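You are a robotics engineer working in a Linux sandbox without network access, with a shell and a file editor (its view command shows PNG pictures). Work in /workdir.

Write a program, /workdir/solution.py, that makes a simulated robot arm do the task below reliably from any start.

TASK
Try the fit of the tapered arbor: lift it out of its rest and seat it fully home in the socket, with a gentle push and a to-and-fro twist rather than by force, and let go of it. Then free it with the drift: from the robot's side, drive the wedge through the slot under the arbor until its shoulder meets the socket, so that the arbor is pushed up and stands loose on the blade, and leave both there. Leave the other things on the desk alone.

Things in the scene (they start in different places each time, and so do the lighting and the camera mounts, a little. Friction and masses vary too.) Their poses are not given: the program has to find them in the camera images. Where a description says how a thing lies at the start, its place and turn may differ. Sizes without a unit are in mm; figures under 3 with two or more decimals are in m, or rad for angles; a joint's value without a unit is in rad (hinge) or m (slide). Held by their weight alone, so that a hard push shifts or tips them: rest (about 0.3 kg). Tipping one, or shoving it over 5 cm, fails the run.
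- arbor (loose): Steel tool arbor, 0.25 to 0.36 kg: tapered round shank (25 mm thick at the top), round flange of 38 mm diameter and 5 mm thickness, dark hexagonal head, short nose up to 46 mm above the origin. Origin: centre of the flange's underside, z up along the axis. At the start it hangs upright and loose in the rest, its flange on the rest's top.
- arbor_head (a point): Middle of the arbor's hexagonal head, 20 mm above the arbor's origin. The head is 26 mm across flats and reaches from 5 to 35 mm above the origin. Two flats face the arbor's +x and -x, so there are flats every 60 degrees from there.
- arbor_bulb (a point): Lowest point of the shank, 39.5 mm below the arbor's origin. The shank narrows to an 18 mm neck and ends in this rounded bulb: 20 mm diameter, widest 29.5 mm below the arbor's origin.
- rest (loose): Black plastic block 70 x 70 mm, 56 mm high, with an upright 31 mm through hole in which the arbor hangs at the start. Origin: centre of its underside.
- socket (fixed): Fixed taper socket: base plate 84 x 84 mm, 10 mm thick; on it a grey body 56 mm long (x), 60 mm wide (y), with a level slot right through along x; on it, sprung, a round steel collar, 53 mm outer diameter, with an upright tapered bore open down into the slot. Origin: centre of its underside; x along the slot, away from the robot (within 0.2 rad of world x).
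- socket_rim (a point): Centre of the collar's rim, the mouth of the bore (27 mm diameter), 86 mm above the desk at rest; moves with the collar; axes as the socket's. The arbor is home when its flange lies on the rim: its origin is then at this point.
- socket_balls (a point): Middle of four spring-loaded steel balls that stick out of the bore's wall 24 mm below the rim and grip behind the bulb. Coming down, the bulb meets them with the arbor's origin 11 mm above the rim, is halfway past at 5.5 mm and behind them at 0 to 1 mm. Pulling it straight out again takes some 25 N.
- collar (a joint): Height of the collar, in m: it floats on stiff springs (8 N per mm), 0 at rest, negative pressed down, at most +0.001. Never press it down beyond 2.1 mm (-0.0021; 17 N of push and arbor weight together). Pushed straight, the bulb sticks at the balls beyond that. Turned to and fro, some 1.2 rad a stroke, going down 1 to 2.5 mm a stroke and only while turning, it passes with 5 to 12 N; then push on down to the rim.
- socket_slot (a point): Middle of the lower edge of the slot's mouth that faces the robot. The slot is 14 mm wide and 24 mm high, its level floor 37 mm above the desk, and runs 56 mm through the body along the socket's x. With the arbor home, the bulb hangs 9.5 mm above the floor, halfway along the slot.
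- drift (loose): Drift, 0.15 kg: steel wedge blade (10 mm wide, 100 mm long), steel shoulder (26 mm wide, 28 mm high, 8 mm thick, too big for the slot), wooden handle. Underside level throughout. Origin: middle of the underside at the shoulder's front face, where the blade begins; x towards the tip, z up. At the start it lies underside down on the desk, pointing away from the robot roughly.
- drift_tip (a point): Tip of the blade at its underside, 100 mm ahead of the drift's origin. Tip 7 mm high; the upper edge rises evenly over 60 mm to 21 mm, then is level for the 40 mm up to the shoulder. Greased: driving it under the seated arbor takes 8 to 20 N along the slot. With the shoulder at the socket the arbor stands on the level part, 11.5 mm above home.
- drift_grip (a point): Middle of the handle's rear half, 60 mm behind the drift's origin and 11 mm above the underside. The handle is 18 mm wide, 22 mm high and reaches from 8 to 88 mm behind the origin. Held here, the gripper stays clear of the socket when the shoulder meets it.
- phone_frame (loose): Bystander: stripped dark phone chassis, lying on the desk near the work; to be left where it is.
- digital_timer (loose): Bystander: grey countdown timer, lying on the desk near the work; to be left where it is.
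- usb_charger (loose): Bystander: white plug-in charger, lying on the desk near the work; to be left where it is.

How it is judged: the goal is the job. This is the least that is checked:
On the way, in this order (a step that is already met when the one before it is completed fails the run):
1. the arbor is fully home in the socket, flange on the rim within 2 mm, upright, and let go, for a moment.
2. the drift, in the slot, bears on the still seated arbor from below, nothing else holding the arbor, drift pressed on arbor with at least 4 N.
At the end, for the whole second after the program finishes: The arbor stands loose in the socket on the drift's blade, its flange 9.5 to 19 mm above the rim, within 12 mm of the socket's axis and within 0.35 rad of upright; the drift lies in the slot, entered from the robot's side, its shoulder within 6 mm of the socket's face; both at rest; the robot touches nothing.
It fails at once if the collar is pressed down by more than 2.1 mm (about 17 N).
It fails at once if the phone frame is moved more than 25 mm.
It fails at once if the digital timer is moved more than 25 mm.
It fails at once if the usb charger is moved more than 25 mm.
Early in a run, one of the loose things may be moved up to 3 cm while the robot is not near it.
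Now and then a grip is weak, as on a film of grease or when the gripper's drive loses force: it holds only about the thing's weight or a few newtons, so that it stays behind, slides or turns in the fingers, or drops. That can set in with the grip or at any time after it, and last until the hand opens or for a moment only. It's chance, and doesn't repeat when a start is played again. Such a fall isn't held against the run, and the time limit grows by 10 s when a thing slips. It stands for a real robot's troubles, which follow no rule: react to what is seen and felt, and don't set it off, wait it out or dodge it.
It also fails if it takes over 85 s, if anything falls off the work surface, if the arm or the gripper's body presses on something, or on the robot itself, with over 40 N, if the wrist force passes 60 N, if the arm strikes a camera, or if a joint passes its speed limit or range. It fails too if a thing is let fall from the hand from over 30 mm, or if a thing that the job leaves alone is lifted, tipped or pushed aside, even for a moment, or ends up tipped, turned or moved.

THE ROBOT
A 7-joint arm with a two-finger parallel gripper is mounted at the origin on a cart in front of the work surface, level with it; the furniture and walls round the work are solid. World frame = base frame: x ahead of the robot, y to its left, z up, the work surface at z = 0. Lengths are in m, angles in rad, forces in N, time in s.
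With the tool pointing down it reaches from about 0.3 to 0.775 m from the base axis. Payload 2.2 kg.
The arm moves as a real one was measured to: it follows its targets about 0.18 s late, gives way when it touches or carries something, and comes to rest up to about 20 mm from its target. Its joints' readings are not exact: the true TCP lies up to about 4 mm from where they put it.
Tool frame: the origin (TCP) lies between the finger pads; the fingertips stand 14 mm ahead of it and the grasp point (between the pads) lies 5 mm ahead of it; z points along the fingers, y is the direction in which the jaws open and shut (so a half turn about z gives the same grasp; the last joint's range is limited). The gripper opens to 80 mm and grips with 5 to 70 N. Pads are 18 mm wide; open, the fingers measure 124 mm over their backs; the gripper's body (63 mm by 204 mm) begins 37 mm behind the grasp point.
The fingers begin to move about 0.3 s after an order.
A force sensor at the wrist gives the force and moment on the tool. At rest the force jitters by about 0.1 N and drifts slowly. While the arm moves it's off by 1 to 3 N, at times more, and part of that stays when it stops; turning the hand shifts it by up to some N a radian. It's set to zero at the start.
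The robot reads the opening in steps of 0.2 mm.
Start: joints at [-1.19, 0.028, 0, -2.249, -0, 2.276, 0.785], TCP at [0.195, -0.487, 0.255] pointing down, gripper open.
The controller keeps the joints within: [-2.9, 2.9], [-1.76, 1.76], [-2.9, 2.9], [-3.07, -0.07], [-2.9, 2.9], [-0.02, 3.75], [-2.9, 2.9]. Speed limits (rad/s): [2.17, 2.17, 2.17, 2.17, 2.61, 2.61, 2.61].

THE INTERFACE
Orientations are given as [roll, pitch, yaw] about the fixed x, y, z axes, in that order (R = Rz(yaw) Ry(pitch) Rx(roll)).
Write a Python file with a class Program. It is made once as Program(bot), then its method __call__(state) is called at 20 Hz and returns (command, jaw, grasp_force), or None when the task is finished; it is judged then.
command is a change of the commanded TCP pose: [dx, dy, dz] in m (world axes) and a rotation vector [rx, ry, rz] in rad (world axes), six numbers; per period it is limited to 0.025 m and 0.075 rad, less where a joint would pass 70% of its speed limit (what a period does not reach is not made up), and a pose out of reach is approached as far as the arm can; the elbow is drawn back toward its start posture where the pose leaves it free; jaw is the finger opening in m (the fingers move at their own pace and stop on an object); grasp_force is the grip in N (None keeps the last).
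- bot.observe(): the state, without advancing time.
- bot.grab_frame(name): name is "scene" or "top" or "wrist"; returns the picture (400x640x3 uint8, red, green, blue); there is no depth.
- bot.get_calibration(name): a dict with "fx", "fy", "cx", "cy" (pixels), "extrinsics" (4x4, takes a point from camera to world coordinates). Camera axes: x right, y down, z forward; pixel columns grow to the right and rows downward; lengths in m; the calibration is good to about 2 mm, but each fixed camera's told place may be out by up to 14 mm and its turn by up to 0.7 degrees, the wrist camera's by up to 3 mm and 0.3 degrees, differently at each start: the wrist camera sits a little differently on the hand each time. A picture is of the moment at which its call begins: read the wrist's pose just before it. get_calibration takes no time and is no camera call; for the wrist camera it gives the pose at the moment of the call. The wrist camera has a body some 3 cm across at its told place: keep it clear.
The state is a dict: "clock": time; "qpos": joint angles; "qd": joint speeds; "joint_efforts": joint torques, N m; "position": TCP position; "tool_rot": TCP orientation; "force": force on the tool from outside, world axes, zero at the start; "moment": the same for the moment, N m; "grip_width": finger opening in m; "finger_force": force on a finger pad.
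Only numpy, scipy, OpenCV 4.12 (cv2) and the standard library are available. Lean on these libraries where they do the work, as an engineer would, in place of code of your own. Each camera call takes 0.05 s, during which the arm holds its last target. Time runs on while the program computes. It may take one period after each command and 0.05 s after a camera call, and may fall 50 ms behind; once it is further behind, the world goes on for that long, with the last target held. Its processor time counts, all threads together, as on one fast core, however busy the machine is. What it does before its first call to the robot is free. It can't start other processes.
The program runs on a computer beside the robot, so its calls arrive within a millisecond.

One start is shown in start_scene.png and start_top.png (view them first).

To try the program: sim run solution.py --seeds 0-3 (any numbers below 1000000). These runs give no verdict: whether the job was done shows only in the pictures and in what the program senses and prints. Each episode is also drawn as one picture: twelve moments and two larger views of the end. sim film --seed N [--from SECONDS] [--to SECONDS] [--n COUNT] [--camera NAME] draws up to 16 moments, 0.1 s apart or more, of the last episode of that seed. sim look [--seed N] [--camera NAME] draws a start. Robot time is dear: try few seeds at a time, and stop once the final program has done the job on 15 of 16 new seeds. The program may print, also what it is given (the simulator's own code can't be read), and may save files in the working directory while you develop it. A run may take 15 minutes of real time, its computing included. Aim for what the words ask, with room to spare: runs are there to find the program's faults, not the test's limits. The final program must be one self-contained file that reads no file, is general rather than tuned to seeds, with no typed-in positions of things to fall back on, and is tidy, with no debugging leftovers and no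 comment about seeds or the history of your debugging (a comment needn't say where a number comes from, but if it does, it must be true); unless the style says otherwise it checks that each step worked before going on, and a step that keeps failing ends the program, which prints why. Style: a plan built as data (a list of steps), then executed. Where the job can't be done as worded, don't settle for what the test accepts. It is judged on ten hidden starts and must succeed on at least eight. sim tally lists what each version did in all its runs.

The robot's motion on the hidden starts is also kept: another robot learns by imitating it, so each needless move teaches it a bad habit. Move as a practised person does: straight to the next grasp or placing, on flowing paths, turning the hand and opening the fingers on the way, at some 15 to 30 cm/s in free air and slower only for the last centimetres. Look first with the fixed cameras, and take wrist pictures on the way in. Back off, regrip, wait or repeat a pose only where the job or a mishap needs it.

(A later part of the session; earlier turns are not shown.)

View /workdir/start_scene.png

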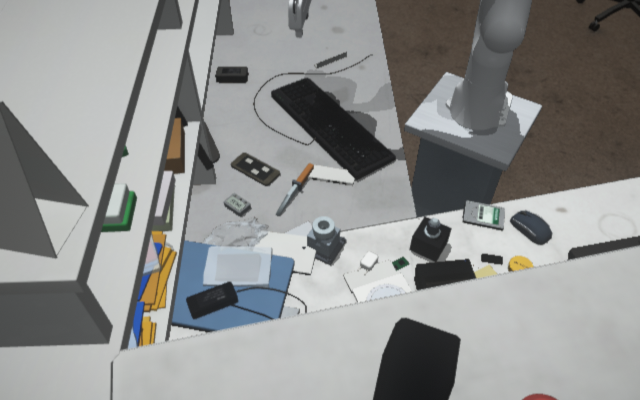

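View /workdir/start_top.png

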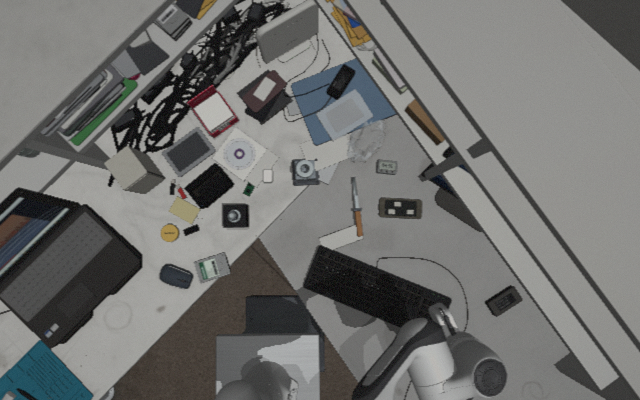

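```bash
cd /workdir && md5sum solution.py && cat -n solution.py | sed -n 1,620p
```

```bash
cd /workdir && cat -n solution.py | sed -n 620,1200p
```

```text
47c4e31fb58f6a2e4632558945fa2ba2  solution.py
     1	"""Seat a tapered arbor in its socket with a twisting push, then free it with the drift.
     2	
     3	The top camera finds the things roughly. On the way in, the wrist camera fits edge models of them,
     4	and of whatever the hand holds. The job itself is the list PLAN at the end of the file.
     5	"""
     6	import copy
     7	import itertools
     8	from collections import Counter, deque
     9	from dataclasses import dataclass
    10	from typing import Callable
    11	
    12	import cv2
    13	import numpy as np
    14	from scipy.spatial import ConvexHull
    15	from scipy.spatial.transform import Rotation
    16	
    17	cv2.setNumThreads(1)
    18	MM = 1e-3
    19	
    20	# ---------------------------------------------------------------- geometry
    21	# A pose is [x, y, z, roll, pitch, yaw]. The hand's frame has its origin at the grasp point,
    22	# z up the fingers and x towards the wrist camera.
    23	
    24	
    25	def pose(x=0.0, y=0.0, z=0.0, roll=0.0, pitch=0.0, yaw=0.0):
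    26	    return np.array([x, y, z, roll, pitch, yaw], float)
    27	
    28	
    29	def matrix(p):
    30	    m = np.eye(4)
    31	    m[:3, :3] = Rotation.from_euler("xyz", p[3:]).as_matrix()
    32	    m[:3, 3] = p[:3]
    33	    return m
    34	
    35	
    36	def pose_of(m):
    37	    return np.r_[m[:3, 3], Rotation.from_matrix(m[:3, :3]).as_euler("xyz")]
    38	
    39	
    40	def compose(a, b):
    41	    return pose_of(matrix(a) @ matrix(b))
    42	
    43	
    44	def inverse(p):
    45	    return pose_of(np.linalg.inv(matrix(p)))
    46	
    47	
    48	def level(p):
    49	    return p * (1, 1, 1, 0, 0, 1)
    50	
    51	
    52	def transform(m, points):
    53	    return points @ m[:3, :3].T + m[:3, 3]
    54	
    55	
    56	def wrap(angle, period):
    57	    return (angle + period / 2) % period - period / 2
    58	
    59	
    60	def apart(a, b):
    61	    """Level distance between two poses."""
    62	    return np.linalg.norm(a[:2] - b[:2])
    63	
    64	
    65	def box(xs, ys, zs, rounding=0.0):
    66	    """Points whose hull is a box, with rounded edges if asked."""
    67	    corners = np.array(list(itertools.product(xs, ys, zs)), float)
    68	    if not rounding:
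    69	        return corners
    70	    arc = np.linspace(0, np.pi / 2, 4)
    71	    octant = np.array([(np.cos(a) * np.cos(b), np.sin(a) * np.cos(b), np.sin(b)) for a in arc for b in arc])
    72	    outward = np.sign(corners - corners.mean(0))
    73	    return (corners[:, None] + rounding * outward[:, None] * (octant - 1)).reshape(-1, 3)
    74	
    75	
    76	def ring(radius, z, sides=24):
    77	    a = np.linspace(0, 2 * np.pi, sides + 1)
    78	    return np.c_[radius * np.cos(a), radius * np.sin(a), np.full(sides + 1, z)]
    79	
    80	
    81	def turned(*profile, sides=24):
    82	    """Points whose hull is a solid of revolution with the given (radius, z) profile."""
    83	    return np.vstack([ring(radius, z, sides) for radius, z in profile])
    84	
    85	
    86	class Shape:
    87	    """A union of convex solids, plus lines drawn on them; given in mm."""
    88	
    89	    def __init__(self, solids, lines=()):
    90	        self.planes, ends, normals = [], [], []
    91	        for points in solids:
    92	            hull = ConvexHull(points * MM)
    93	            self.planes.append(np.unique(hull.equations.round(6), axis=0))
    94	            for face, (corners, neighbours) in enumerate(zip(hull.simplices, hull.neighbors)):
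    95	                for k, other in enumerate(neighbours):
    96	                    pair = hull.equations[[face, other], :3]
    97	                    if other > face and pair[0] @ pair[1] < 0.9999:
    98	                        ends.append(hull.points[np.delete(corners, k)])
    99	                        normals.append(pair)
   100	        for line in lines:
   101	            for edge in zip(line[:-1], line[1:]):
   102	                ends.append(np.array(edge) * MM)
   103	                normals.append([(0, 0, 1), (0, 0, -1)])
   104	        self.ends, self.normals = np.array(ends), np.array(normals)
   105	        self.crease = (self.normals[:, 0] * self.normals[:, 1]).sum(1) < 0.7
   106	
   107	    def hides(self, eye, points):
   108	        """Which of the points lie behind or inside the shape, seen from the eye."""
   109	        hidden = np.zeros(len(points), bool)
   110	        for planes in self.planes:
   111	            outside = planes[:, :3] @ eye + planes[:, 3] + 0.25 * MM
   112	            rate = (points - eye) @ planes[:, :3].T
   113	            cross = -outside / np.where(rate == 0, 1e-12, rate)
   114	            enter = np.where(rate < 0, cross, 0).max(1)
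   115	            leave = np.where(rate >= 0, cross, 1).min(1)
   116	            hidden |= enter < np.minimum(leave, 1)
   117	        return hidden
   118	
   119	    def edge_points(self, eye, count):
   120	        """Points along the creases and contours that face the eye, with their directions."""
   121	        front = np.einsum("ekj,ej->ek", self.normals, eye - self.ends[:, 0]) > 0
   122	        ends = self.ends[(front[:, 0] != front[:, 1]) | (front[:, 0] & self.crease)]
   123	        span, ray = ends[:, 1] - ends[:, 0], ends.mean(1) - eye
   124	        length = np.linalg.norm(np.cross(span, ray), axis=1) / (ray * ray).sum(1) + 1e-9
   125	        total = np.cumsum(length)
   126	        at = (np.arange(count) + 0.5) / count * total[-1]
   127	        edge = np.searchsorted(total, at)
   128	        points = ends[edge, 1] - span[edge] * ((total[edge] - at) / length[edge])[:, None]
   129	        return points, span[edge] / np.linalg.norm(span[edge], axis=1, keepdims=True)
   130	
   131	
   132	REST_TOP, RIM, BALLS_MET, BULB, SHANK = 56 * MM, 86 * MM, 11 * MM, 29.5 * MM, 39.5 * MM
   133	SLOT_FLOOR, SLOT_MOUTH, BLADE = 37 * MM, -28 * MM, 100 * MM
   134	HEAD_WIDTH, HANDLE_WIDTH = 26 * MM, 18 * MM
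   135	SCREWS = [(x, y, 0) for x in (-35, 35) for y in (-35, 35)]
   136	
   137	REST = Shape([box((-35, 35), (-35, 35), (0, 56)), turned((19, 56), (19, 61))])
   138	# The arbor is modelled with two flats facing +y and -y, as the jaws do.
   139	ARBOR = Shape([turned((18.8, 0), (18.8, 5)), turned((15.05, 5), (15.05, 35), sides=6), turned((10.1, 35), (6, 46))])
   140	SOCKET = Shape([box((-42, 42), (-42, 42), (0, 10), 3.5), box((-28, 28), (-30, 30), (10, 37)),
   141	                box((-28, 28), (7, 30), (37, 57.3)), box((-28, 28), (-30, -7), (37, 57.3)),
   142	                turned((26.1, 59), (26.1, 86))],
   143	               [ring(13.85, 86)] + [ring(radius, 14, 12) + at for at in SCREWS for radius in (2.5, 4.7)])
   144	# The shoulder's top edges are all that tells a slide along the handle, so they are drawn in twice more.
   145	DRIFT = Shape([box((-8, 0), (-13, 13), (0, 28)), box((-88, -8), (-9, 9), (0, 22), 3),
   146	               np.vstack([box((0, 40), (-5, 5), (0, 21)), box((100,), (-5, 5), (0, 7))])],
   147	              2 * [[(x, -13, 28), (x, 13, 28)] for x in (-8, 0)])
   148	FINGER = Shape([np.vstack([box((-9, 9), (0, 12), (-5, 12)), box((-11, 11), (8, 28), (22, 45))])])
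   149	
   150	
   151	def pad_borders(width):
   152	    """The borders of the dark finger pads that the wrist camera sees, in the hand's frame."""
   153	    borders = [[(8.5, 1.5, -3.6), (8.5, 8.2, -3.6), (8.5, 8.3, 10.9)],
   154	               [(8.5, 7, 10.9), (-8.5, 7, 10.9), (-8.5, 1.5, 10.9)]]
   155	    return Shape([], [(np.array(line) + (0, width / MM / 2, 0)) * (1, side, 1)
   156	                      for line in borders for side in (-1, 1)])
   157	
   158	
   159	# ---------------------------------------------------------------- vision
   160	
   161	CELL = 3 * MM
   162	REACH = (0.3, 0.775)
   163	ON_DESK = pose(0.01, 0.01, yaw=0.1)
   164	STANDING = pose(0.01, 0.01, 0.004, 0.006, 0.006, 0.1)
   165	
   166	
   167	@dataclass
   168	class Fit:
   169	    pose: np.ndarray
   170	    support: float  # share of the shape's visible edges that the picture confirms
   171	    points: int
   172	
   173	
   174	def best(fits):
   175	    return max(fits, key=lambda fit: fit.support, default=Fit(pose(), 0.0, 0))
   176	
   177	
   178	class View:
   179	    """One picture with its calibration."""
   180	
   181	    def __init__(self, image, calibration):
   182	        self.image = cv2.GaussianBlur(image.astype(np.float32), (0, 0), 0.6)
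   183	        self.focal = np.array([calibration["fx"], calibration["fy"]])
   184	        self.centre = np.array([calibration["cx"], calibration["cy"]])
   185	        self.camera = np.array(calibration["extrinsics"], float)
   186	        self.occluders = []  # (shape, 4x4 placing) pairs
   187	        self.hand = None  # for a wrist picture, the hand's pose when it was taken
   188	        self.slopes = {}
   189	
   190	    def from_hand(self):
   191	        """The same picture, with poses given in the hand's frame."""
   192	        other, back = copy.copy(self), np.linalg.inv(matrix(self.hand))
   193	        other.camera = back @ self.camera
   194	        other.occluders = [(shape, back @ placing) for shape, placing in self.occluders]
   195	        return other
   196	
   197	    def hide_behind(self, shape, at):
   198	        """Leave out of later fits what this shape covers."""
   199	        self.occluders.append((shape, matrix(at)))
   200	
   201	    def project(self, points):
   202	        local = (points - self.camera[:3, 3]) @ self.camera[:3, :3]
   203	        return local[..., :2] / np.maximum(local[..., 2:], 1e-3) * self.focal + self.centre
   204	
   205	    def plan_view(self, z):
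   206	        """The space before the robot as seen straight from above at height z, and the place of each cell."""
   207	        axes = np.arange(0.2, 0.88, CELL), np.arange(-0.6, 0.6, CELL), [z]
   208	        grid = np.stack(np.meshgrid(*axes, indexing="ij"), -1)[:, :, 0]
   209	        return cv2.remap(self.image, self.project(grid).astype(np.float32), None, cv2.INTER_LINEAR), grid
   210	
   211	    def edges(self, shape, at, count):
   212	        """The shape's visible edge points (own frame) and their normals in the picture."""
   213	        placing, eye = matrix(at), self.camera[:3, 3]
   214	        points, along = shape.edge_points(transform(np.linalg.inv(placing), eye), count)
   215	        world = transform(placing, points)
   216	        pixels = self.project(world)
   217	        tangent = self.project(transform(placing, points + along * MM)) - pixels
   218	        normals = tangent[:, ::-1] * (1, -1) / (np.linalg.norm(tangent, axis=1, keepdims=True) + 1e-9)
   219	        shown = np.all((pixels > 6) & (pixels < np.array(self.image.shape[1::-1]) - 10), axis=1)
   220	        for other, where in [(shape, placing)] + self.occluders:
   221	            back = np.linalg.inv(where)
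   222	            shown[shown] = ~other.hides(transform(back, eye), transform(back, world[shown]))
   223	        return points[shown], normals[shown]
   224	
   225	    def slope(self, blur):
   226	        """The blurred picture's gradient, evened out so that faint edges count as well."""
   227	        if blur not in self.slopes:
   228	            grey = cv2.GaussianBlur(cv2.log(self.image[..., 1] / 2 + self.image[..., 2] / 2 + 25), (0, 0), blur)
   229	            dx, dy = cv2.Sobel(grey, cv2.CV_32F, 1, 0), cv2.Sobel(grey, cv2.CV_32F, 0, 1)
   230	            size = cv2.magnitude(dx, dy) + 0.4 / blur
   231	            self.slopes[blur] = cv2.merge([dx / size, dy / size])
   232	        return self.slopes[blur]
   233	
   234	    def search(self, shape, guess, reach, step, yaws=(0.0,), count=160):
   235	        """The best match on a level grid of places and turns round the guess."""
   236	        blur = 0.4 * step * self.focal[0] / np.linalg.norm(guess[:3] - self.camera[:3, 3])
   237	        slope = self.slope(round(float(np.clip(blur, 0.6, 4)), 1))
   238	        line = np.arange(-reach, reach + step / 2, step)
   239	        shifts = np.array(list(itertools.product(line, line, [0.0])))
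   240	        highest, found = -np.inf, guess
   241	        for yaw in yaws:
   242	            at = guess + pose(yaw=yaw)
   243	            points, normals = self.edges(shape, at, count)
   244	            if len(points) < 12:
   245	                continue
   246	            pixels = self.project(transform(matrix(at), points) + shifts[:, None]).astype(np.float32)
   247	            seen = cv2.remap(slope, pixels, None, cv2.INTER_LINEAR)
   248	            across = np.abs(seen[..., 0] * normals[:, 0] + seen[..., 1] * normals[:, 1])
   249	            lengthwise = np.abs(seen[..., 0] * normals[:, 1] - seen[..., 1] * normals[:, 0])
   250	            score = (across - 0.6 * lengthwise).mean(1)
   251	            if score.max() > highest:
   252	                highest, found = score.max(), at + pose(*shifts[score.argmax()])
   253	        return found
   254	
   255	    def nearest_edges(self, pixels, normals, reach):
   256	        """How far along its normal each pixel's edge lies in the picture, and how clear (0..1) it is."""
   257	        offsets = np.arange(-reach - 1, reach + 1.01, 0.5)
   258	        lines = pixels[:, None] + offsets[:, None] * normals[:, None]
   259	        sideways = normals[:, None, ::-1] * (1.2, -1.2)
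   260	        profile = sum(cv2.remap(self.image, (lines + k * sideways).astype(np.float32), None, cv2.INTER_LINEAR)
   261	                      for k in (-1, 0, 1)) / 3
   262	        slope = np.linalg.norm(profile[:, 2:] - profile[:, :-2], axis=2) / np.sqrt(3)
   263	        before, mid, after, offsets = slope[:, :-2], slope[:, 1:-1], slope[:, 2:], offsets[2:-2]
   264	        clear = np.where((mid >= before) & (mid > after), mid ** 2 / (mid ** 2 + 16), 0)
   265	        pick = np.arange(len(pixels)), (clear * mid ** 0.3 / (1 + (offsets / reach) ** 2)).argmax(1)
   266	        curve = np.minimum(before[pick] - 2 * mid[pick] + after[pick], -1e-6)
   267	        between = np.clip(0.5 * (before[pick] - after[pick]) / curve, -0.5, 0.5)
   268	        return offsets[pick[1]] + 0.5 * between, clear[pick]
   269	
   270	    def fit(self, shape, guess, sigma, reaches=(5, 3, 2, 2), count=500):
   271	        """Draw the shape's edges onto the picture's; sigma says how free each part of the pose is."""
   272	        points, normals = self.edges(shape, guess, count)
   273	        if len(points) < 20:
   274	            return Fit(guess, 0.0, len(points))
   275	        basis = np.diag(sigma)[:, np.flatnonzero(sigma)]
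   276	        unit, change = np.eye(basis.shape[1]), np.zeros(basis.shape[1])
   277	
   278	        def pixels_at(c):
   279	            return self.project(transform(matrix(guess + basis @ c), points))
   280	
   281	        for reach in reaches:
   282	            pixels = pixels_at(change)
   283	            shift, clear = self.nearest_edges(pixels, normals, reach)
   284	            rates = np.array([((pixels_at(change + 0.01 * e) - pixels) * normals).sum(1) / 0.01 for e in unit]).T
< truncated lines 286-339 >
...es[:, 1]):
   339	                guess = pose(*(cells.mean(0) + 0.048 * ahead), yaw=np.arctan2(ahead[1], ahead[0]))
   340	                guess = view.search(DRIFT, guess, 8 * MM, 2 * MM, (-0.04, 0, 0.04))
   341	                fits.append(view.fit(DRIFT, guess, ON_DESK, (3, 2), 300))
   342	    return best(fits)
   343	
   344	
   345	# ---------------------------------------------------------------- motion
   346	
   347	PERIOD = 0.05
   348	FAST, BRISK, EASY, SLOW = 0.27, 0.21, 0.12, 0.06
   349	GRIP = 70.0
   350	TCP_TO_HAND = matrix(pose(z=0.005, roll=np.pi))
   351	# Each joint's frame in the one before it, at joint angle zero.
   352	LINKS = [matrix(link) for link in (
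   353	    pose(z=0.333), pose(roll=-np.pi / 2), pose(y=-0.316, roll=np.pi / 2), pose(x=0.0825, roll=np.pi / 2),
   354	    pose(x=-0.0825, y=0.384, roll=-np.pi / 2), pose(roll=np.pi / 2), pose(x=0.088, roll=np.pi / 2))]
   355	JOINT_STEP = 0.62 * PERIOD * np.array([2.17, 2.17, 2.17, 2.17, 2.61, 2.61, 2.61])
   356	JOINT_FRICTION = np.array([0, 0.72, 0, 0.58, 0, 0, 0])  # N m
   357	STIFFNESS = 550.0  # N/m at the hand
   358	SMOOTHING = np.convolve(np.ones(6), np.ones(4)) / 24  # weights of the last aims in the path's next point
   359	ARM_LAG = np.array([0, 0, 0, 0, 0.35, 0.65])  # weights of the path's last points in where the hand should be now
   360	INERTIA = 0.006  # s^2: lead per unit of acceleration
   361	GAIN = np.array([0.15, 0, 0.15, 0.2, 0.2, 0.1])
   362	TRIM_RATE = np.array([2.3, 1.7, 2.3, 2, 2, 2.3])  # 1/s: how fast a lasting error is taken out
   363	TRIM_LIMIT = np.array([0.06, 0.05, 0.04, 0.2, 0.2, 0.2])
   364	
   365	
   366	def hand_of(state):
   367	    return pose_of(matrix(np.r_[state["position"], state["tool_rot"]]) @ TCP_TO_HAND)
   368	
   369	
   370	def jacobian(angles, point):
   371	    frame, columns = np.eye(4), []
   372	    for link, angle in zip(LINKS, angles):
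   373	        frame = frame @ link @ matrix(pose(yaw=angle))
   374	        columns.append(np.r_[np.cross(frame[:3, 2], point - frame[:3, 3]), frame[:3, 2]])
   375	    return np.array(columns).T
   376	
   377	
   378	def motion(start, end):
   379	    """The shift and the rotation vector from one 4x4 pose to another."""
   380	    return np.r_[end[:3, 3] - start[:3, 3], Rotation.from_matrix(end[:3, :3] @ start[:3, :3].T).as_rotvec()]
   381	
   382	
   383	class Arm:
   384	    """Makes the hand follow `aim` on a smoothed path, making up for the arm's friction and softness."""
   385	
   386	    def __init__(self, state):
   387	        self.last_firm = -np.inf  # when the fingers last squeezed as hard as they should
   388	        self.last_eased = -np.inf
   389	        self.sense(state)
   390	        self.aim = self.hand.copy()
   391	        self.aims = np.tile(self.hand, (len(SMOOTHING) + 2, 1))
   392	        self.path = np.tile(self.hand, (len(ARM_LAG), 1))
   393	        self.commanded = matrix(self.hand) @ np.linalg.inv(TCP_TO_HAND)
   394	        self.trim = np.zeros(6)
   395	        self.sliding = np.zeros(7)  # the way each joint was last sent, -1..1
   396	        self.focus = np.zeros(3)  # the point in the hand's frame whose place matters
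   397	        self.brace = np.zeros(3)  # the force on the hand to make up for
   398	        self.give = np.zeros(3)  # how far off the path the hand may be, in answer to contact
   399	        self.pressing = False  # while set, the hand's height is left to press()
   400	        self.mark_free()
   401	        self.jaw = self.width
   402	
   403	    def sense(self, state):
   404	        self.clock = state["clock"]
   405	        self.hand = hand_of(state)
   406	        self.force = np.array(state["force"])
   407	        self.width, self.squeeze = state["grip_width"], state["finger_force"]
   408	        if self.squeeze > 0.7 * GRIP:
   409	            self.last_firm = self.clock
   410	        to_hand = jacobian(state["qpos"], state["position"])
   411	        self.to_joints, self.velocity = np.linalg.pinv(to_hand), to_hand @ state["qd"]
   412	
   413	    def mark_free(self, weight=0.0):
   414	        """Note the force and the trim just before contact; weight is that of a thing about to be taken."""
   415	        self.free_force, self.free_trim = self.force - (0, 0, weight), self.trim.copy()
   416	
   417	    def load(self):
   418	        return self.force - self.free_force
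   419	
   420	    def head_for(self, goal, speed, turn_rate=0.9):
   421	        """Move the aim one period towards the goal; True once it is there."""
   422	        way = goal - self.aim
   423	        periods = max(np.linalg.norm(way[:3]) / speed, np.linalg.norm(way[3:]) / turn_rate) / PERIOD
   424	        self.aim = self.aim + way / max(periods, 1)
   425	        return periods <= 1
   426	
   427	    def miss(self, goal):
   428	        """The change of pose from the hand to the goal, its shift taken at the focus."""
   429	        return np.r_[transform(matrix(goal), self.focus) - transform(matrix(self.hand), self.focus),
   430	                     goal[3:] - self.hand[3:]]
   431	
   432	    def focus_velocity(self):
   433	        return self.velocity[:3] + np.cross(self.velocity[3:], matrix(self.hand)[:3, :3] @ self.focus)
   434	
   435	    def press(self, more):
   436	        """Work towards pressing down by so many newtons more."""
   437	        self.pressing = True
   438	        self.trim[2] -= 2.4 * MM * PERIOD * more
   439	
   440	    def halt(self):
   441	        """Drop the rest of the path, and take the push off if the hand bears on something."""
   442	        self.aim = self.path[0].copy()
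   443	        self.aims[:] = self.aim
   444	        if np.linalg.norm(self.load()) > 5:
   445	            self.ease_off()
   446	
   447	    def ease_off(self):
   448	        """Stay in this place and take the push off."""
   449	        self.aim[:3] = self.aims[:, :3] = self.path[:, :3] = self.hand[:3]
   450	        self.trim[:3], self.last_eased = self.free_trim[:3], self.clock
   451	        self.sliding, self.brace, self.focus = np.zeros(7), np.zeros(3), np.zeros(3)
   452	
   453	    def command(self, periods):
   454	        """The next command, so many periods after the last one."""
   455	        self.aims = np.vstack([self.aim, self.aims[:-1]])
   456	        point, last, last_but_one = (np.roll(np.r_[SMOOTHING, 0, 0], k) @ self.aims for k in range(3))
   457	        self.path = np.vstack([point] + [last] * (periods - 1) + [self.path])[:len(ARM_LAG)]
   458	        error = self.miss(ARM_LAG @ self.path)
   459	        error[:3] += self.give
   460	        error[2] *= not self.pressing
   461	        pace = (self.path[3] - self.path[5]) / (2 * PERIOD)
   462	        calm = 1 / (1 + np.r_[[pace[:3] @ pace[:3] / 0.12 ** 2] * 3, (pace[3:] / 0.3) ** 2])
   463	        correction = calm * TRIM_RATE * PERIOD * min(periods, 2) * error
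   464	        self.trim = np.clip(self.trim + correction, -TRIM_LIMIT, TRIM_LIMIT)
   465	        if not self.pressing:
   466	            turns = self.to_joints @ motion(matrix(last), matrix(point + correction))
   467	            self.sliding += (np.sign(turns) - self.sliding) * (1 - np.exp(-np.abs(turns) / 0.004))
   468	        self.give, self.pressing = np.zeros(3), False
   469	        friction = (self.to_joints.T @ (JOINT_FRICTION * self.sliding))[:3]
   470	        lead = (friction - self.brace) / STIFFNESS + INERTIA * (point - 2 * last + last_but_one)[:3] / PERIOD ** 2
   471	        target = point + GAIN * error + self.trim + pose(*lead)
   472	        step = motion(self.commanded, matrix(target) @ np.linalg.inv(TCP_TO_HAND))
   473	        # What the controller would cut off is lost, so stay inside its limits and catch up later.
   474	        step /= max(1, np.linalg.norm(step[:3]) / 0.02, np.linalg.norm(step[3:]) / 0.074,
   475	                    np.max(np.abs(self.to_joints @ step) / JOINT_STEP))
   476	        self.commanded[:3, 3] += step[:3]
   477	        self.commanded[:3, :3] = Rotation.from_rotvec(step[3:]).as_matrix() @ self.commanded[:3, :3]
   478	        return step, self.jaw, GRIP
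   479	
   480	
   481	# ---------------------------------------------------------------- the job
   482	
   483	ARBOR_WEIGHT, DRIFT_WEIGHT = 3.0, 1.5
   484	ARBOR_GRASP = pose(z=0.020)
   485	# Leaning back keeps the wrist camera clear of the arbor when the drift is driven home.
   486	DRIFT_GRASP = pose(x=-0.050, z=0.016, pitch=-0.43)
   487	# How free each part of a held thing's pose is when it is fitted to a picture.
   488	ARBOR_IN_HAND = pose(0.002, 0.0005, 0.004, yaw=0.03)
   489	DRIFT_IN_HAND = pose(0.004, 0, 0.002, pitch=0.04)
   490	TWIST, TWIST_RATE, DESCENT_PER_STROKE = 0.74, 1.38, 2.3 * MM
   491	IN_BORE = BALLS_MET + 9 * MM  # with the flange below this height, the bore holds the arbor
   492	WEDGED = 0.033  # from this far in, the arbor holds the drift in the slot
   493	
   494	
   495	def excess_lean(lean, drift):
   496	    """By how much that backward lean at the drift's handle would overtax the wrist, which it does near the base."""
   497	    distance = np.linalg.norm(compose(drift, DRIFT_GRASP)[:2])
   498	    return max(lean - 0.345 - 1.6 * (distance - 0.39), 0)
   499	
   500	
   501	def grasp_on(drift):
   502	    """The hand's pose in the frame of a drift lying there; if it must lean less, it holds on further back."""
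   503	    less = excess_lean(-DRIFT_GRASP[4], drift)
   504	    return DRIFT_GRASP + pose(x=-0.1 * less, pitch=less)
   505	
   506	
   507	class Setback(Exception):
   508	    """A step's check failed."""
   509	
   510	
   511	@dataclass(frozen=True)
   512	class Step:
   513	    name: str
   514	    act: Callable  # a generator that yields once per period and raises Setback if its check fails
   515	    recover: Callable = None  # what to do after a setback
   516	    resume: str = None  # the step to go on from after that; by default the same one
   517	    skip_if: Callable = None
   518	    tries: int = 6
   519	
   520	
   521	class Program:
   522	    def __init__(self, bot):
   523	        self.bot = bot
   524	        self.arm = Arm(bot.observe())
   525	        self.mount = np.eye(4)  # correction to the wrist camera's told pose
   526	        self.socket = self.rest = self.arbor = self.drift = None  # poses as last seen
   527	        self.socket_from_top = None
   528	        self.held = self.grasped = None  # pose in the hand of what it holds: now, and when taken
   529	        self.drift_place = None  # where the drift last lay on the desk
   530	        self.drift_lies_flat = True
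   531	        self.slot_misses = 0
   532	        self.watcher = None
   533	        self.seen = False  # whether the watcher has found what it looks for
   534	        self.last_picture = -np.inf
   535	        self.steps = self.execute(PLAN)
   536	
   537	    def __call__(self, state):
   538	        periods = max(round((state["clock"] - self.arm.clock) / PERIOD), 1)
   539	        self.arm.sense(state)
   540	        if next(self.steps, "finished") == "finished":
   541	            return None
   542	        return self.arm.command(periods)
   543	
   544	    def execute(self, plan):
   545	        names, setbacks = [step.name for step in plan], Counter()
   546	        at, recovering = 0, False
   547	        while at < len(plan):
   548	            step = plan[at]
   549	            try:
   550	                if recovering:
   551	                    if step.recover:
   552	                        yield from self.perform(step.recover)
   553	                    at, recovering = names.index(step.resume or step.name), False
   554	                    continue
   555	                if not (step.skip_if and step.skip_if(self)):
   556	                    yield from self.perform(step.act)
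   557	                    self.report(f"done: {step.name}")
   558	                at += 1
   559	            except Setback as why:
   560	                setbacks[step.name] += 1
   561	                self.report(f"setback in '{step.name}': {why}")
   562	                if setbacks[step.name] >= step.tries:
   563	                    self.report(f"giving up: '{step.name}' failed {step.tries} times")
   564	                    return
   565	                self.arm.halt()
   566	                recovering = True
   567	
   568	    def report(self, text):
   569	        print(f"{self.arm.clock:5.1f} s  {text}")
   570	
   571	    def perform(self, act):
   572	        """Run an action, and with it the camera watcher that it may start."""
   573	        self.watcher = None
   574	        for _ in act(self):
   575	            if self.watcher:
   576	                next(self.watcher)
   577	            yield
   578	
   579	    # ---- seeing
   580	
   581	    def top_view(self):
   582	        return View(self.bot.grab_frame("top"), self.bot.get_calibration("top"))
   583	
   584	    def wrist_view(self):
   585	        state, calibration = self.bot.observe(), self.bot.get_calibration("wrist")
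   586	        view = View(self.bot.grab_frame("wrist"), calibration)
   587	        view.hand = hand_of(state)
   588	        view.camera = view.camera @ self.mount
   589	        for side, yaw in ((1, 0), (-1, np.pi)):
   590	            view.hide_behind(FINGER, compose(view.hand, pose(y=side * state["grip_width"] / 2, yaw=yaw)))
   591	        self.last_picture = state["clock"]
   592	        return view
   593	
   594	    def in_sight(self, point, margin):
   595	        c = self.bot.get_calibration("wrist")
   596	        x, y, z = transform(np.linalg.inv(c["extrinsics"]), point[:3])
   597	        return z > 0 and abs(x) * c["fx"] / z < c["cx"] - margin and abs(y) * c["fy"] / z < c["cy"] - margin
   598	
   599	    def next_view(self, wanted=lambda: True, every=0.3):
   600	        """Wait until a wrist picture is due and wanted, then take it."""
   601	        yield
   602	        while self.arm.clock < self.last_picture + every - PERIOD / 2 or not wanted():
   603	            yield
   604	        return self.wrist_view()
   605	
   606	    def watch(self, watcher):
   607	        self.watcher, self.seen = watcher, False
   608	
   609	    def calibrate_mount(self):
   610	        """Find how the wrist camera really sits on the hand, from where the finger pads appear."""
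   611	        view = self.wrist_view().from_hand()
   612	        view.occluders = []
   613	        pads, sigma = pad_borders(self.arm.width), pose(0.003, 0.003, 0.003, yaw=0.003)
   614	        fit = best(view.fit(pads, view.search(pads, pose(z=z), 5 * MM, MM), sigma, count=160)
   615	                   for z in (-2 * MM, 0, 2 * MM))
   616	        if fit.support > 0.6:
   617	            self.mount = self.mount @ np.linalg.inv(matrix(fit.pose) @ view.camera) @ view.camera
   618	
   619	    def hide_socket(self, view):
   620	        view.hide_behind(SOCKET, self.socket)
```

```text
   620	        view.hide_behind(SOCKET, self.socket)
   621	        view.hide_behind(ARBOR, self.socket + pose(z=RIM + BALLS_MET / 2))
   622	
   623	    def see_held(self, view, shape, sigma, slipped, enough):
   624	        """Update the held thing's pose in the hand, trying the slipped poses if it is not where it was."""
   625	        near = view.from_hand()
   626	        fit = near.fit(shape, self.held, sigma, (8, 4, 2, 2))
   627	        if fit.support < enough:
   628	            other = best(near.fit(shape, guess, sigma, (10, 5, 3, 2), 300) for guess in slipped)
   629	            if other.support > fit.support + 0.04:
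   630	                fit = other
   631	        if fit.support > 0.65 * enough:
   632	            self.held = fit.pose
   633	        view.hide_behind(shape, compose(view.hand, self.held))
   634	        return fit.support > 0.65 * enough
   635	
   636	    def see_held_arbor(self, view):
   637	        slipped = [self.held + pose(z=z * MM) for z in (-16, -11, -6, 5)]
   638	        self.see_held(view, ARBOR, ARBOR_IN_HAND, slipped, 0.3)
   639	
   640	    def see_held_drift(self, view):
   641	        slipped = [compose(self.held, pose(x=x * MM)) for x in (-6, -12, -18, -24)]
   642	        if not self.in_slot(self.held_pose(), 0.005):
   643	            slipped += [compose(pose(pitch=pitch), self.held) for pitch in (0.1, 0.2, 0.3, 0.45, 0.6)]
   644	        return self.see_held(view, DRIFT, DRIFT_IN_HAND, slipped, 0.57)
   645	
   646	    def see_arbor_in_bore(self, view):
   647	        """Look for the arbor left in the bore, where it leans on its bulb unless it is home."""
   648	        bulb, turns = pose(*self.socket[:2], self.arbor[2] - BULB), (-0.35, 0, 0.35)
   649	        leans = [(0, 0)] + [(0.1 * np.cos(a), 0.1 * np.sin(a)) for a in np.arange(6) * np.pi / 3]
   650	        guesses = [compose(bulb + pose(roll=roll, pitch=pitch), pose(z=BULB, yaw=self.arbor[5] + turn))
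   651	                   for roll, pitch in leans for turn in turns]
   652	        guesses += [pose(*self.socket[:2], self.socket[2] + RIM, yaw=self.arbor[5] + turn) for turn in turns]
   653	        sigma = pose(0.002, 0.002, 0.003, 0.05, 0.05, 0.15)
   654	        fit = best(view.fit(ARBOR, guess, sigma, (12, 7, 3), 120) for guess in guesses)
   655	        return view.fit(ARBOR, fit.pose, sigma, (4, 2, 2))
   656	
   657	    def see_drift_in_slot(self, view):
   658	        """Look for the drift left in the slot, where it may have slid back or tipped on the floor's edge."""
   659	        self.hide_socket(view)
   660	        mouth = compose(self.socket, pose(SLOT_MOUTH, 0, SLOT_FLOOR))
   661	        outside = BLADE - self.entered(self.drift)
   662	        sigma = pose(0.004, 0.002, 0.0015, pitch=0.05, yaw=0.03)
   663	
   664	        def fits(backs):
   665	            for pitch, back in itertools.product((0, -0.09), backs):
   666	                guess = compose(compose(mouth, pose(pitch=pitch)), pose(x=-max(outside + back * MM, 0)))
   667	                yield view.fit(DRIFT, guess, sigma, (8, 4, 2, 2), 400)
   668	
   669	        fit = best(fits((0, 5)))
   670	        return fit if fit.support > 0.62 else best([fit, *fits((-15, -10, -5, 10, 15, 20, 25, 30))])
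   671	
   672	    def see_drift_from_top(self):
   673	        fit = find_drift(self.top_view())
   674	        if fit.support > 0.52:
   675	            self.drift = fit.pose + pose(*(self.socket - self.socket_from_top)[:2])
   676	
   677	    def watch_arbor(self):
   678	        """Follow the arbor in the rest or the bore; whenever it is lost from view, look for the rest first."""
   679	        while True:
   680	            view = yield from self.next_view(
   681	                lambda: apart(self.arm.hand, self.arbor) < 0.26 and self.in_sight(self.arbor, 50))
   682	            if self.arbor_in_socket():
   683	                fit = self.see_arbor_in_bore(view)
   684	            else:
   685	                if not self.seen and np.linalg.norm(self.arm.hand[:3] - self.arbor[:3]) > 0.07:
   686	                    fit = view.locate(REST, self.rest, 0.06, 4 * MM, (-0.3, 0, 0.3), count=360)
   687	                    if fit.support < 0.45:
   688	                        continue
   689	                    self.rest = level(fit.pose)
   690	                    self.arbor[:3] = self.rest[:3] + (0, 0, REST_TOP)
   691	                    yield
   692	                fit = view.locate(ARBOR, self.arbor, 4.5 * MM, 1.5 * MM, np.arange(-4, 4) * np.pi / 24)
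   693	                fit.pose = level(fit.pose)
   694	            self.seen = fit.support > 0.3
   695	            if self.seen:
   696	                # Of the three pairs of flats, keep to the one nearest the last.
   697	                turn = fit.pose[5] - self.arbor[5]
   698	                self.arbor = compose(fit.pose, pose(yaw=wrap(turn, np.pi / 3) - turn))
   699	
   700	    def watch_rim(self):
   701	        """Follow the arbor in the hand and, once it is in sight, the socket."""
   702	        while True:
   703	            view = yield from self.next_view()
   704	            self.see_held_arbor(view)
   705	            weak = self.arm.clock > self.arm.last_firm + 0.2 or self.grasped[2] - self.held[2] > 4 * MM
   706	            if weak and self.over_rest():
   707	                raise Setback("the grip is too weak to carry the arbor")
   708	            if not self.in_sight(self.socket + pose(z=0.06), 60):
   709	                continue
   710	            if self.seen:
   711	                fit = view.locate(SOCKET, self.socket, 4 * MM, 2 * MM)
   712	            else:
   713	                yield
   714	                fit = view.locate(SOCKET, self.socket, 0.042, 3 * MM, (-0.05, 0.05))
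   715	            self.seen = fit.support > 0.3
   716	            if self.seen:
   717	                self.socket = level(compose(fit.pose, pose(z=RIM))) - pose(z=RIM)
   718	
   719	    def watch_drift(self):
   720	        """Follow the drift on the desk or in the slot; whenever it is lost from view, search the whole picture."""
   721	        sigma = STANDING if self.drift_lies_flat else STANDING + pose(z=0.004, pitch=0.05)
   722	        while True:
   723	            view = yield from self.next_view(
   724	                lambda: apart(self.arm.hand, self.drift) < 0.16 and self.in_sight(self.drift, 70))
   725	            if self.drift_in_slot():
   726	                fit = self.see_drift_in_slot(view)
   727	            else:
   728	                reach = (10 if self.seen else 20) * MM
   729	                fit = view.locate(DRIFT, self.drift, reach, 2 * MM, (-0.04, 0, 0.04), sigma)
   730	                if not self.seen:
   731	                    yield
   732	                    fit = best([fit, view.fit(DRIFT, find_drift(view).pose, sigma)])
   733	                fit.pose[3:5] *= (0, not self.drift_lies_flat)
   734	            self.seen = fit.support > 0.45
   735	            if self.seen:
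   736	                self.drift = fit.pose
   737	
   738	    def watch_slot(self):
   739	        """Follow the drift in the hand and, until the tip is in, the socket."""
   740	        rough, unseen = abs(self.tip(self.held_pose())[1]) > 0.02, 0
   741	        while True:
   742	            view = yield from self.next_view()
   743	            entering = not self.in_slot(self.held_pose(), 0.005)
   744	            if not entering:
   745	                self.hide_socket(view)
   746	            unseen = 0 if self.see_held_drift(view) else unseen + 1
   747	            if unseen > 1:
   748	                if entering:  # take it that the tip has dropped to the desk
   749	                    droop = np.arcsin(np.clip((view.hand[2] - DRIFT_GRASP[2]) / (BLADE - DRIFT_GRASP[0]), 0.2, 1))
   750	                    self.held = compose(pose(pitch=droop), self.grasped)
   751	                raise Setback("the drift is not where the fingers took it")
   752	            if self.drift_slipped():
   753	                raise Setback("the drift slid or turned in the fingers")
   754	            if entering and self.in_sight(compose(self.socket, pose(x=-0.042, z=0.005)), 20):
   755	                # Only the plate's near edge shows, which tells its height poorly: start each fit from the desk.
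   756	                guess = self.socket * (1, 1, 0, 1, 1, 1)
   757	                sigma = pose(0.005, 0.005, 0.0007, yaw=0.01) if rough else pose(0.002, 0.002, 0.0007, yaw=0.003)
   758	                fit = view.locate(SOCKET, guess, (9 if rough else 3) * MM, 1.5 * MM, sigma=sigma, count=1500)
   759	                if fit.support > 0.3 and fit.points > (130 if rough else 70):
   760	                    self.socket, rough = level(fit.pose), False
   761	
   762	    # ---- where things are
   763	
   764	    def holding(self):
   765	        return self.held is not None and self.arm.width > 10 * MM
   766	
   767	    def held_pose(self):
   768	        return compose(self.arm.hand, self.held)
   769	
   770	    def over_rest(self):
   771	        return apart(self.arm.hand, self.rest) < 0.012
   772	
   773	    def arbor_in_socket(self):
   774	        return apart(self.arbor, self.socket) < 0.012
   775	
   776	    def gap(self):
   777	        """Height of the held arbor's flange above the rim."""
   778	        return self.held_pose()[2] - self.socket[2] - RIM
   779	
   780	    def hand_for_arbor(self, gap, yaw):
   781	        """The hand's pose that puts the held arbor on the socket's axis."""
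   782	        arbor = pose(*self.socket[:2], self.socket[2] + RIM + gap, yaw=yaw)
   783	        return compose(arbor, inverse(self.held * (1, 1, 1, 0, 1, 0)))
   784	
   785	    def tip(self, drift):
   786	        """Where the tip of a drift at this pose is: past the slot's mouth, to its left, above its floor."""
   787	        return compose(inverse(self.socket), compose(drift, pose(x=BLADE)))[:3] - (SLOT_MOUTH, 0, SLOT_FLOOR)
   788	
   789	    def entered(self, drift):
   790	        return self.tip(drift)[0]
   791	
   792	    def in_slot(self, drift, depth=WEDGED):
   793	        entered, aside, above = self.tip(drift)
   794	        return entered > depth and abs(aside) < 0.012 and abs(above) < 0.02
   795	
   796	    def drift_in_slot(self):
   797	        return self.in_slot(self.drift, WEDGED / 2)
   798	
   799	    def drift_slipped(self):
   800	        """Whether it needs a new grasp, which costs least near where it lay."""
   801	        drift = self.held_pose()
   802	        slid, turned_by = np.abs(inverse(self.held) - inverse(self.grasped))[[0, 4]]
   803	        if self.in_slot(drift, 0.005) and not self.in_slot(drift):
   804	            turned_by = 0.0  # part way in, the slot's floor carries the tip
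   805	        return slid > 6 * MM or turned_by > (0.1 if apart(drift, self.drift_place) < 0.04 else 0.16)
   806	
   807	    def hand_for_drift(self, entered, aside=0.0, above=0.0):
   808	        """The hand's pose that puts the held drift in line with the slot; after misses it tries either side."""
   809	        aside += (0, 0, 2.5 * MM, -2.5 * MM)[self.slot_misses % 4]
   810	        tip = compose(self.socket, pose(SLOT_MOUTH + entered, aside, SLOT_FLOOR + above))
   811	        tip[4] = excess_lean(self.held[4], compose(tip, pose(x=-BLADE)))
   812	        return compose(compose(tip, pose(x=-BLADE)), inverse(self.held))
   813	
   814	    # ---- moving
   815	
   816	    def travel(self, *legs):
   817	        """Pass through (goal, speed) legs without stopping; goals are functions, as pictures refine them."""
   818	        for goal, speed in legs:
   819	            there = False
   820	            while not there:
   821	                self.check_hand()
   822	                there = self.arm.head_for(goal(), speed)
   823	                yield
   824	
   825	    def arrive(self, goal, within):
   826	        """Wait until the hand is within (along, across, up or down) mm of the goal and not swinging across it."""
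   827	        end, within = self.arm.clock + 2, np.array(within) * MM
   828	        while self.arm.clock < end:
   829	            miss, axes = self.arm.miss(goal()), matrix(pose(yaw=goal()[5]))[:3, :3]
   830	            now, soon = np.abs([miss[:3], miss[:3] - 0.15 * self.arm.focus_velocity()] @ axes)
   831	            if np.all(now < within) and soon[1] < within[1] and np.linalg.norm(miss[3:]) < 0.05:
   832	                return
   833	            yield from self.travel((goal, SLOW))
   834	
   835	    def rise(self, height):
   836	        above = self.arm.aim + pose(z=height)
   837	        yield from self.travel((lambda: above, EASY))
   838	        yield from self.arrive(lambda: above, (15, 15, 15))
   839	
   840	    def set_down(self, goal, clearance):
   841	        """Carry the held thing over the goal, at that clearance if it has left it, and lower it until it bears."""
   842	        arm, start = self.arm, self.arm.aim.copy()
   843	        if apart(start, goal) > 0.012:
   844	            above = goal + pose(z=max(clearance, start[2] - goal[2]))
   845	            yield from self.travel((lambda: start + pose(z=above[2] - start[2]), EASY), (lambda: above, BRISK))
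   846	            yield from self.arrive(lambda: above, (4, 4, 15))
   847	        arm.mark_free()
   848	        end = arm.clock + 3
   849	        while self.holding() and arm.miss(goal)[2] < -1.5 * MM and arm.load()[2] < 10 and arm.clock < end:
   850	            arm.head_for(goal, EASY if arm.aim[2] > goal[2] + 0.02 else SLOW)
   851	            yield
   852	        arm.ease_off()
   853	
   854	    def check_hand(self):
   855	        if self.held is not None and not self.holding():
   856	            raise Setback("it slipped out of the fingers")
   857	        if np.linalg.norm(self.arm.force) > 22 and self.arm.clock > self.arm.last_eased + 0.6:
   858	            raise Setback("the hand bumped into something")
   859	
   860	    def wait_to_see(self, thing):
   861	        end = self.arm.clock + 1.5
   862	        while not self.seen:
   863	            if self.arm.clock > end:
   864	                raise Setback(f"the wrist camera does not find the {thing}")
   865	            yield
   866	
   867	    def close_on(self, thing, width, weight):
   868	        """Close the fingers on the thing at that pose, and note how it lies in the hand."""
   869	        arm, self.watcher = self.arm, None
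   870	        arm.mark_free(weight)
   871	        arm.jaw, end = 0.0, arm.clock + 1.2
   872	        while abs(arm.width - width) > 1.5 * MM or arm.last_firm < arm.clock:
   873	            if arm.clock > end:
   874	                raise Setback(f"the fingers closed to {arm.width / MM:.1f} mm with {arm.squeeze:.0f} N")
   875	            yield
   876	        self.held = self.grasped = compose(inverse(arm.hand), thing) * (1, 0, 1, 0, 1, 0)
   877	
   878	    def let_go(self, width):
   879	        """Open the fingers and wait until they are clear of a thing of that width."""
   880	        arm = self.arm
< truncated lines 262-311 >
...+ pose(z=0.075), BRISK))
   931	        yield from self.travel((over_socket(SHANK + 0.032), BRISK))
   932	        yield from self.wait_to_see("socket")
   933	        yield from self.travel((over_socket(SHANK + 0.005), SLOW))
   934	        yield from self.arrive(over_socket(SHANK + 0.005), (3, 3, 20))
   935	        arm.mark_free()
   936	        end = arm.clock + 3
   937	        while self.gap() > IN_BORE:
   938	            self.check_hand()
   939	            if arm.load()[2] > 6 or arm.clock > end:
   940	                raise Setback("the bulb does not go into the bore")
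   941	            arm.head_for(self.hand_for_arbor(BALLS_MET + MM, yaw), 0.045)
   942	            yield
   943	
   944	    def twist_home(self):
   945	        """Turn to and fro under a light push that follows a slow descent, then push on down to the rim."""
   946	        arm = self.arm
   947	        yaw, due = arm.aim[5], BALLS_MET
   948	        height = self.hand_for_arbor(min(self.gap(), BALLS_MET + MM), yaw)[2]
   949	        end_of_stroke = np.copysign(TWIST, -yaw)
   950	        most, stroke_gap, stalls = 10.5, np.inf, 0
   951	        pushes = deque([0.0], 2)
   952	
   953	        def push_with(wanted, may_descend):
   954	            pushes.append(arm.load()[2])
   955	            arm.give = MM * arm.load() * (1, 1, 0)
   956	            more = wanted - max(pushes)
   957	            arm.press(3 * more if more < -1 else more if may_descend else min(more, 0))
   958	
   959	        def watch_grip():
   960	            while True:
   961	                self.see_held_arbor((yield from self.next_view(lambda: abs(arm.hand[5]) > 0.55, 0.8)))
   962	
   963	        def home():
   964	            if self.gap() > 0.8 * MM:
   965	                return False
   966	            self.see_held_arbor(self.wrist_view())  # the fingers may have slid down instead
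   967	            return self.gap() < 2 * MM
   968	
   969	        self.watch(watch_grip())
   970	        while not home():
   971	            if abs(arm.width - HEAD_WIDTH) > 2 * MM or self.held[2] < -0.033:
   972	                raise Setback("the fingers have lost their hold on the flats")
   973	            due -= DESCENT_PER_STROKE * TWIST_RATE * PERIOD / (2 * TWIST)
   974	            due = min(np.clip(due, self.gap() - 3 * MM, self.gap() + 1.5 * MM), BALLS_MET)
   975	            yaw += np.clip(end_of_stroke - yaw, -TWIST_RATE * PERIOD, TWIST_RATE * PERIOD)
   976	            arm.aim = self.hand_for_arbor(0, yaw)
   977	            arm.aim[2] = height
   978	            wanted = 7 + 1.6 * (min(self.gap(), BALLS_MET) - due) / MM
   979	            push_with(min(wanted, most), abs(arm.hand[5]) < 0.55 or self.gap() > BALLS_MET)
   980	            if abs(yaw - end_of_stroke) < 1e-6:
   981	                end_of_stroke = -end_of_stroke
   982	                if stroke_gap - self.gap() < 0.4 * MM:
   983	                    if self.gap() < 3 * MM:
   984	                        break
   985	                    most, stalls = min(most + 1, 12.5), stalls + 1
   986	                    if stalls > 4:
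   987	                        raise Setback(f"the arbor sticks {self.gap() / MM:.1f} mm above the rim")
   988	                stroke_gap = self.gap()
   989	            yield
   990	        self.watcher, end = None, arm.clock + 2
   991	        while (min(pushes) < 6 or abs(arm.hand[5] - yaw) > 0.15) and arm.clock < end:
   992	            push_with(8, True)
   993	            yield
   994	
   995	    def release_arbor(self):
   996	        """Open, looking for the drift meanwhile, and check that the flange lies on the rim."""
   997	        arm = self.arm
   998	        place = self.held_pose()[:3]
   999	        arm.ease_off()
  1000	        arm.jaw = HEAD_WIDTH + 0.02
  1001	        yield
  1002	        self.see_drift_from_top()
  1003	        yield from self.let_go(HEAD_WIDTH)
  1004	        view = self.wrist_view()
  1005	        sigma = pose(0.001, 0.001, 0.005, yaw=0.05)
  1006	        self.arbor = view.fit(ARBOR, pose(*place, yaw=view.hand[5]), sigma, (8, 4, 2, 2)).pose
  1007	        gap = self.arbor[2] - self.socket[2] - RIM
  1008	        self.report(f"the flange is seen {gap / MM:.1f} mm above the rim")
  1009	        if gap > 2.5 * MM:
  1010	            raise Setback("the arbor is not home")
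  1011	
  1012	    def grasp_drift(self):
  1013	        arm, start = self.arm, self.arm.aim.copy()
  1014	
  1015	        def grasp(above=0.0):
  1016	            return compose(self.drift, grasp_on(self.drift)) + pose(z=above)
  1017	
  1018	        def past_arbor():
  1019	            between = start + 0.35 * (grasp() - start)
  1020	            return pose(*between[:2], self.arbor[2] + 0.08, *between[3:])
  1021	
  1022	        def come_over():
  1023	            if apart(arm.aim, grasp()) > 0.035 or abs(arm.aim[5] - grasp()[5]) > 0.15:
  1024	                yield from self.travel((lambda: grasp(0.06), BRISK))
  1025	
  1026	        arm.jaw = 0.04
  1027	        if apart(arm.hand, self.arbor) < 0.02:
  1028	            yield from self.travel((lambda: start + pose(z=0.055), BRISK), (past_arbor, BRISK))
  1029	        self.watch(self.watch_drift())
  1030	        yield from come_over()
  1031	        yield from self.wait_to_see("drift")
  1032	        yield from come_over()
  1033	        if arm.aim[2] > grasp(0.02)[2]:
  1034	            yield from self.travel((lambda: grasp(0.02), EASY))
  1035	        yield from self.travel((grasp, 0.05))
  1036	        yield from self.arrive(grasp, (5, 3, 5))
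  1037	        yield from self.close_on(self.drift, HANDLE_WIDTH, DRIFT_WEIGHT)
  1038	        if not self.drift_in_slot():
  1039	            self.drift_place = self.drift
  1040	        # One picture cannot tell pitch from yaw, so fix the yaw now, while the pitch is known.
  1041	        view = self.wrist_view()
  1042	        self.hide_socket(view)
  1043	        self.see_held(view, DRIFT, pose(0.004, 0.001, 0.002, yaw=0.01), [], 0.55)
  1044	        self.grasped = self.held
  1045	
  1046	    def carry_drift(self):
  1047	        """Sweep the tip round the socket's near corner and down to the slot, with the socket in view."""
  1048	        arm, start = self.arm, self.arm.aim.copy()
  1049	        entered, aside, above = self.tip(self.held_pose())
  1050	
  1051	        def tip_at(entered, aside_by, above):
  1052	            return lambda: self.hand_for_drift(entered, np.copysign(aside_by, aside), above)
  1053	
  1054	        arm.brace = np.array([0, 0, -DRIFT_WEIGHT])
  1055	        arm.focus = compose(self.held, pose(x=BLADE))[:3]
  1056	        self.watch(self.watch_slot())
  1057	        if above < -0.01:
  1058	            yield from self.travel((lambda: start + pose(z=0.035), EASY))
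  1059	        if entered > -0.02 and abs(aside) > 0.01:
  1060	            yield from self.travel((tip_at(-0.022, min(abs(aside), 0.06), 0.04), BRISK))
  1061	        if abs(aside) > 0.022:
  1062	            yield from self.travel((tip_at(-0.018, 0.022, 0.038), 0.18), (tip_at(-0.013, 0, 0.016), 0.085))
  1063	        yield from self.travel((tip_at(-0.007, 0, 0.006), 0.045))
  1064	        yield from self.arrive(tip_at(-0.007, 0, 0.006), (6, 1.4, 5))
  1065	        arm.mark_free()
  1066	
  1067	    def drive_drift(self):
  1068	        """Push along the slot, giving way sideways, until the shoulder stops the drift."""
  1069	        arm = self.arm
  1070	        along = matrix(self.socket)[:3, 0]
  1071	        due, end = self.entered(compose(arm.aim, self.held)), arm.clock + 10
  1072	        braced = 0.0
  1073	        self.watch(self.watch_slot())
  1074	        while True:
  1075	            push, entered = -arm.load() @ along, self.entered(self.held_pose())
  1076	            if entered > BLADE - 4 * MM and push > 8:
  1077	                return
  1078	            if not self.holding():
  1079	                raise Setback("it slipped out of the fingers")
  1080	            if entered < 0.008 and push > 6:
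  1081	                self.slot_misses += 1
  1082	                raise Setback("the tip missed the slot")
  1083	            if push > 38 or arm.clock > end:
  1084	                raise Setback(f"the drift sticks {entered / MM:.0f} mm into the slot")
  1085	            due += PERIOD * np.interp(due, (0.008, 0.02, 0.04, 0.05), (0.035, 0.05, 0.05, 0.04))
  1086	            due = min(np.clip(due, entered + 0.014 * (entered > WEDGED), entered + 0.026), BLADE + 8 * MM)
  1087	            arm.aim = self.hand_for_drift(due, above=np.interp(due, (0.012, 0.028), (0.006, 0)))
  1088	            if entered > 0.008:
  1089	                braced += 0.5 * (0.7 * max(push, 0) - braced)
  1090	                arm.focus, arm.brace = np.zeros(3), -braced * along
  1091	                arm.give = 0.8 * MM * (arm.load() + push * along)
  1092	            if entered > 0.015:
  1093	                # A blade held off the slot's floor would lift the arbor too far and let it topple.
  1094	                arm.press(0.7 * (3 - arm.load()[2]))
  1095	            yield
  1096	
  1097	    def release_drift(self):
  1098	        """Open, draw back, and check that the shoulder has stayed at the socket."""
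  1099	        arm = self.arm
  1100	        self.drift = level(self.held_pose())
  1101	        arm.ease_off()
  1102	        yield from self.let_go(HANDLE_WIDTH)
  1103	        away = compose(arm.aim, pose(z=0.06))
  1104	        yield from self.travel((lambda: away, BRISK))
  1105	        yield from self.arrive(lambda: away, (12, 12, 12))
  1106	        view = self.wrist_view()
  1107	        socket = view.locate(SOCKET, self.socket, 4 * MM, 2 * MM)
  1108	        if socket.support > 0.3:
  1109	            self.socket = level(socket.pose)
  1110	        fit = self.see_drift_in_slot(view)
  1111	        if fit.support < 0.45:
  1112	            raise Setback("the drift is not to be seen in the slot")
  1113	        self.drift, gap = fit.pose, BLADE - self.entered(level(fit.pose))
  1114	        self.report(f"the shoulder is seen {gap / MM:.1f} mm from the socket")
  1115	        if gap > 4 * MM:
  1116	            raise Setback("the drift is not right in")
  1117	
  1118	    # ---- the recoveries
  1119	
  1120	    def back_off_arbor(self):
  1121	        """Open after a poor grasp; rise for another look after anything else."""
  1122	        if self.arm.jaw == 0:
  1123	            yield from self.let_go(HEAD_WIDTH)
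  1124	        else:
  1125	            yield from self.rise(0.04)
  1126	
  1127	    def back_off_drift(self):
  1128	        """Open after a poor grasp; rise for another look, from the top as well, after anything else."""
  1129	        if self.arm.jaw == 0:
  1130	            yield from self.let_go(HANDLE_WIDTH)
  1131	        else:
  1132	            yield from self.rise(0.04)
  1133	            self.see_drift_from_top()
  1134	
  1135	    def rescue_arbor(self):
  1136	        """Leave the arbor in the rest or the bore for a new grasp; if it is held elsewhere, lift it clear."""
  1137	        at_socket = apart(self.held_pose(), self.socket) < 0.012
  1138	        if at_socket and (self.gap() < IN_BORE or not self.holding()):
  1139	            height = self.socket[2] + RIM + np.clip(self.gap(), 0, BALLS_MET)
  1140	            self.arbor = pose(*self.socket[:2], height, yaw=self.arm.aim[5])
  1141	            self.arm.ease_off()
  1142	        elif self.holding() and apart(self.arm.hand, self.rest) < 0.03:
  1143	            yield from self.set_down(level(compose(self.arbor, inverse(self.held))), SHANK + 0.015)
  1144	        elif self.holding():
  1145	            yield from self.rise(0.03)
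  1146	            return
  1147	        yield from self.let_go(HEAD_WIDTH)
  1148	
  1149	    def rescue_drift(self):
  1150	        """Leave the drift in the slot or on the desk for a new grasp, unless it is still held well."""
  1151	        if self.held is None:
  1152	            return
  1153	        drift, desk = self.held_pose(), self.drift_place[2]
  1154	        if self.in_slot(drift):
  1155	            self.drift = drift
  1156	            self.arm.ease_off()
  1157	            yield from self.let_go(HANDLE_WIDTH)
  1158	        elif not self.holding():
  1159	            self.drift, self.drift_lies_flat = pose(*drift[:2], desk, yaw=drift[5]), False
  1160	            self.held = None
  1161	            self.arm.jaw = 0.04
  1162	            yield from self.rise(max(0.11 - self.arm.aim[2], 0))
  1163	        elif self.drift_slipped():
  1164	            yield from self.lay_drift_down()
  1165	            yield from self.let_go(HANDLE_WIDTH)
  1166	
  1167	    def lay_drift_down(self):
  1168	        """Put the drift back where it lay; but if its tip has dropped to the desk, do not drag it there."""
  1169	        entered, aside, _ = self.tip(self.held_pose())
  1170	        if entered > -0.015 and abs(aside) < 0.045:
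  1171	            clear = self.arm.aim + pose(*matrix(self.socket)[:3, 0] * (-0.022 - entered))
  1172	            yield from self.travel((lambda: clear, SLOW))
  1173	            yield from self.arrive(lambda: clear, (5, 10, 10))
  1174	            self.see_held_drift(self.wrist_view())
  1175	        tip, desk = compose(self.held_pose(), pose(x=BLADE)), self.drift_place[2]
  1176	        if tip[2] < desk + 0.01:
  1177	            self.drift, clearance = compose(pose(*tip[:2], desk, yaw=tip[5]), pose(x=-BLADE)), 0.0
  1178	            self.drift_lies_flat &= apart(self.drift, self.drift_place) < 0.02
  1179	        else:
  1180	            self.drift, clearance = self.drift_place, 0.04 + self.arm.hand[2] - tip[2] - DRIFT_GRASP[2]
  1181	        # With the hand turned as for a grasp, the desk tips the drift level again.
  1182	        hand = np.r_[inverse(self.held)[:3], grasp_on(self.drift)[3:]]
  1183	        yield from self.set_down(compose(self.drift, hand), clearance)
  1184	
  1185	
  1186	PLAN = [
  1187	    Step("look over the desk", Program.survey, tries=3),
  1188	    Step("grasp the arbor", Program.grasp_arbor, Program.back_off_arbor, skip_if=Program.holding, tries=4),
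  1189	    Step("carry the arbor into the bore", Program.carry_arbor, Program.rescue_arbor, "grasp the arbor",
  1190	         skip_if=Program.arbor_in_socket),
  1191	    Step("twist the arbor home", Program.twist_home, Program.rescue_arbor, "grasp the arbor"),
  1192	    Step("let go of the arbor", Program.release_arbor, resume="grasp the arbor", tries=3),
  1193	    Step("grasp the drift", Program.grasp_drift, Program.back_off_drift, skip_if=Program.holding, tries=4),
  1194	    Step("bring the drift's tip to the slot", Program.carry_drift, Program.rescue_drift, "grasp the drift",
  1195	         skip_if=lambda program: program.in_slot(program.held_pose(), 0.012)),
  1196	    Step("drive the drift through", Program.drive_drift, Program.rescue_drift, "grasp the drift"),
  1197	    Step("let go of the drift", Program.release_drift, resume="grasp the drift", tries=3),
  1198	]
```

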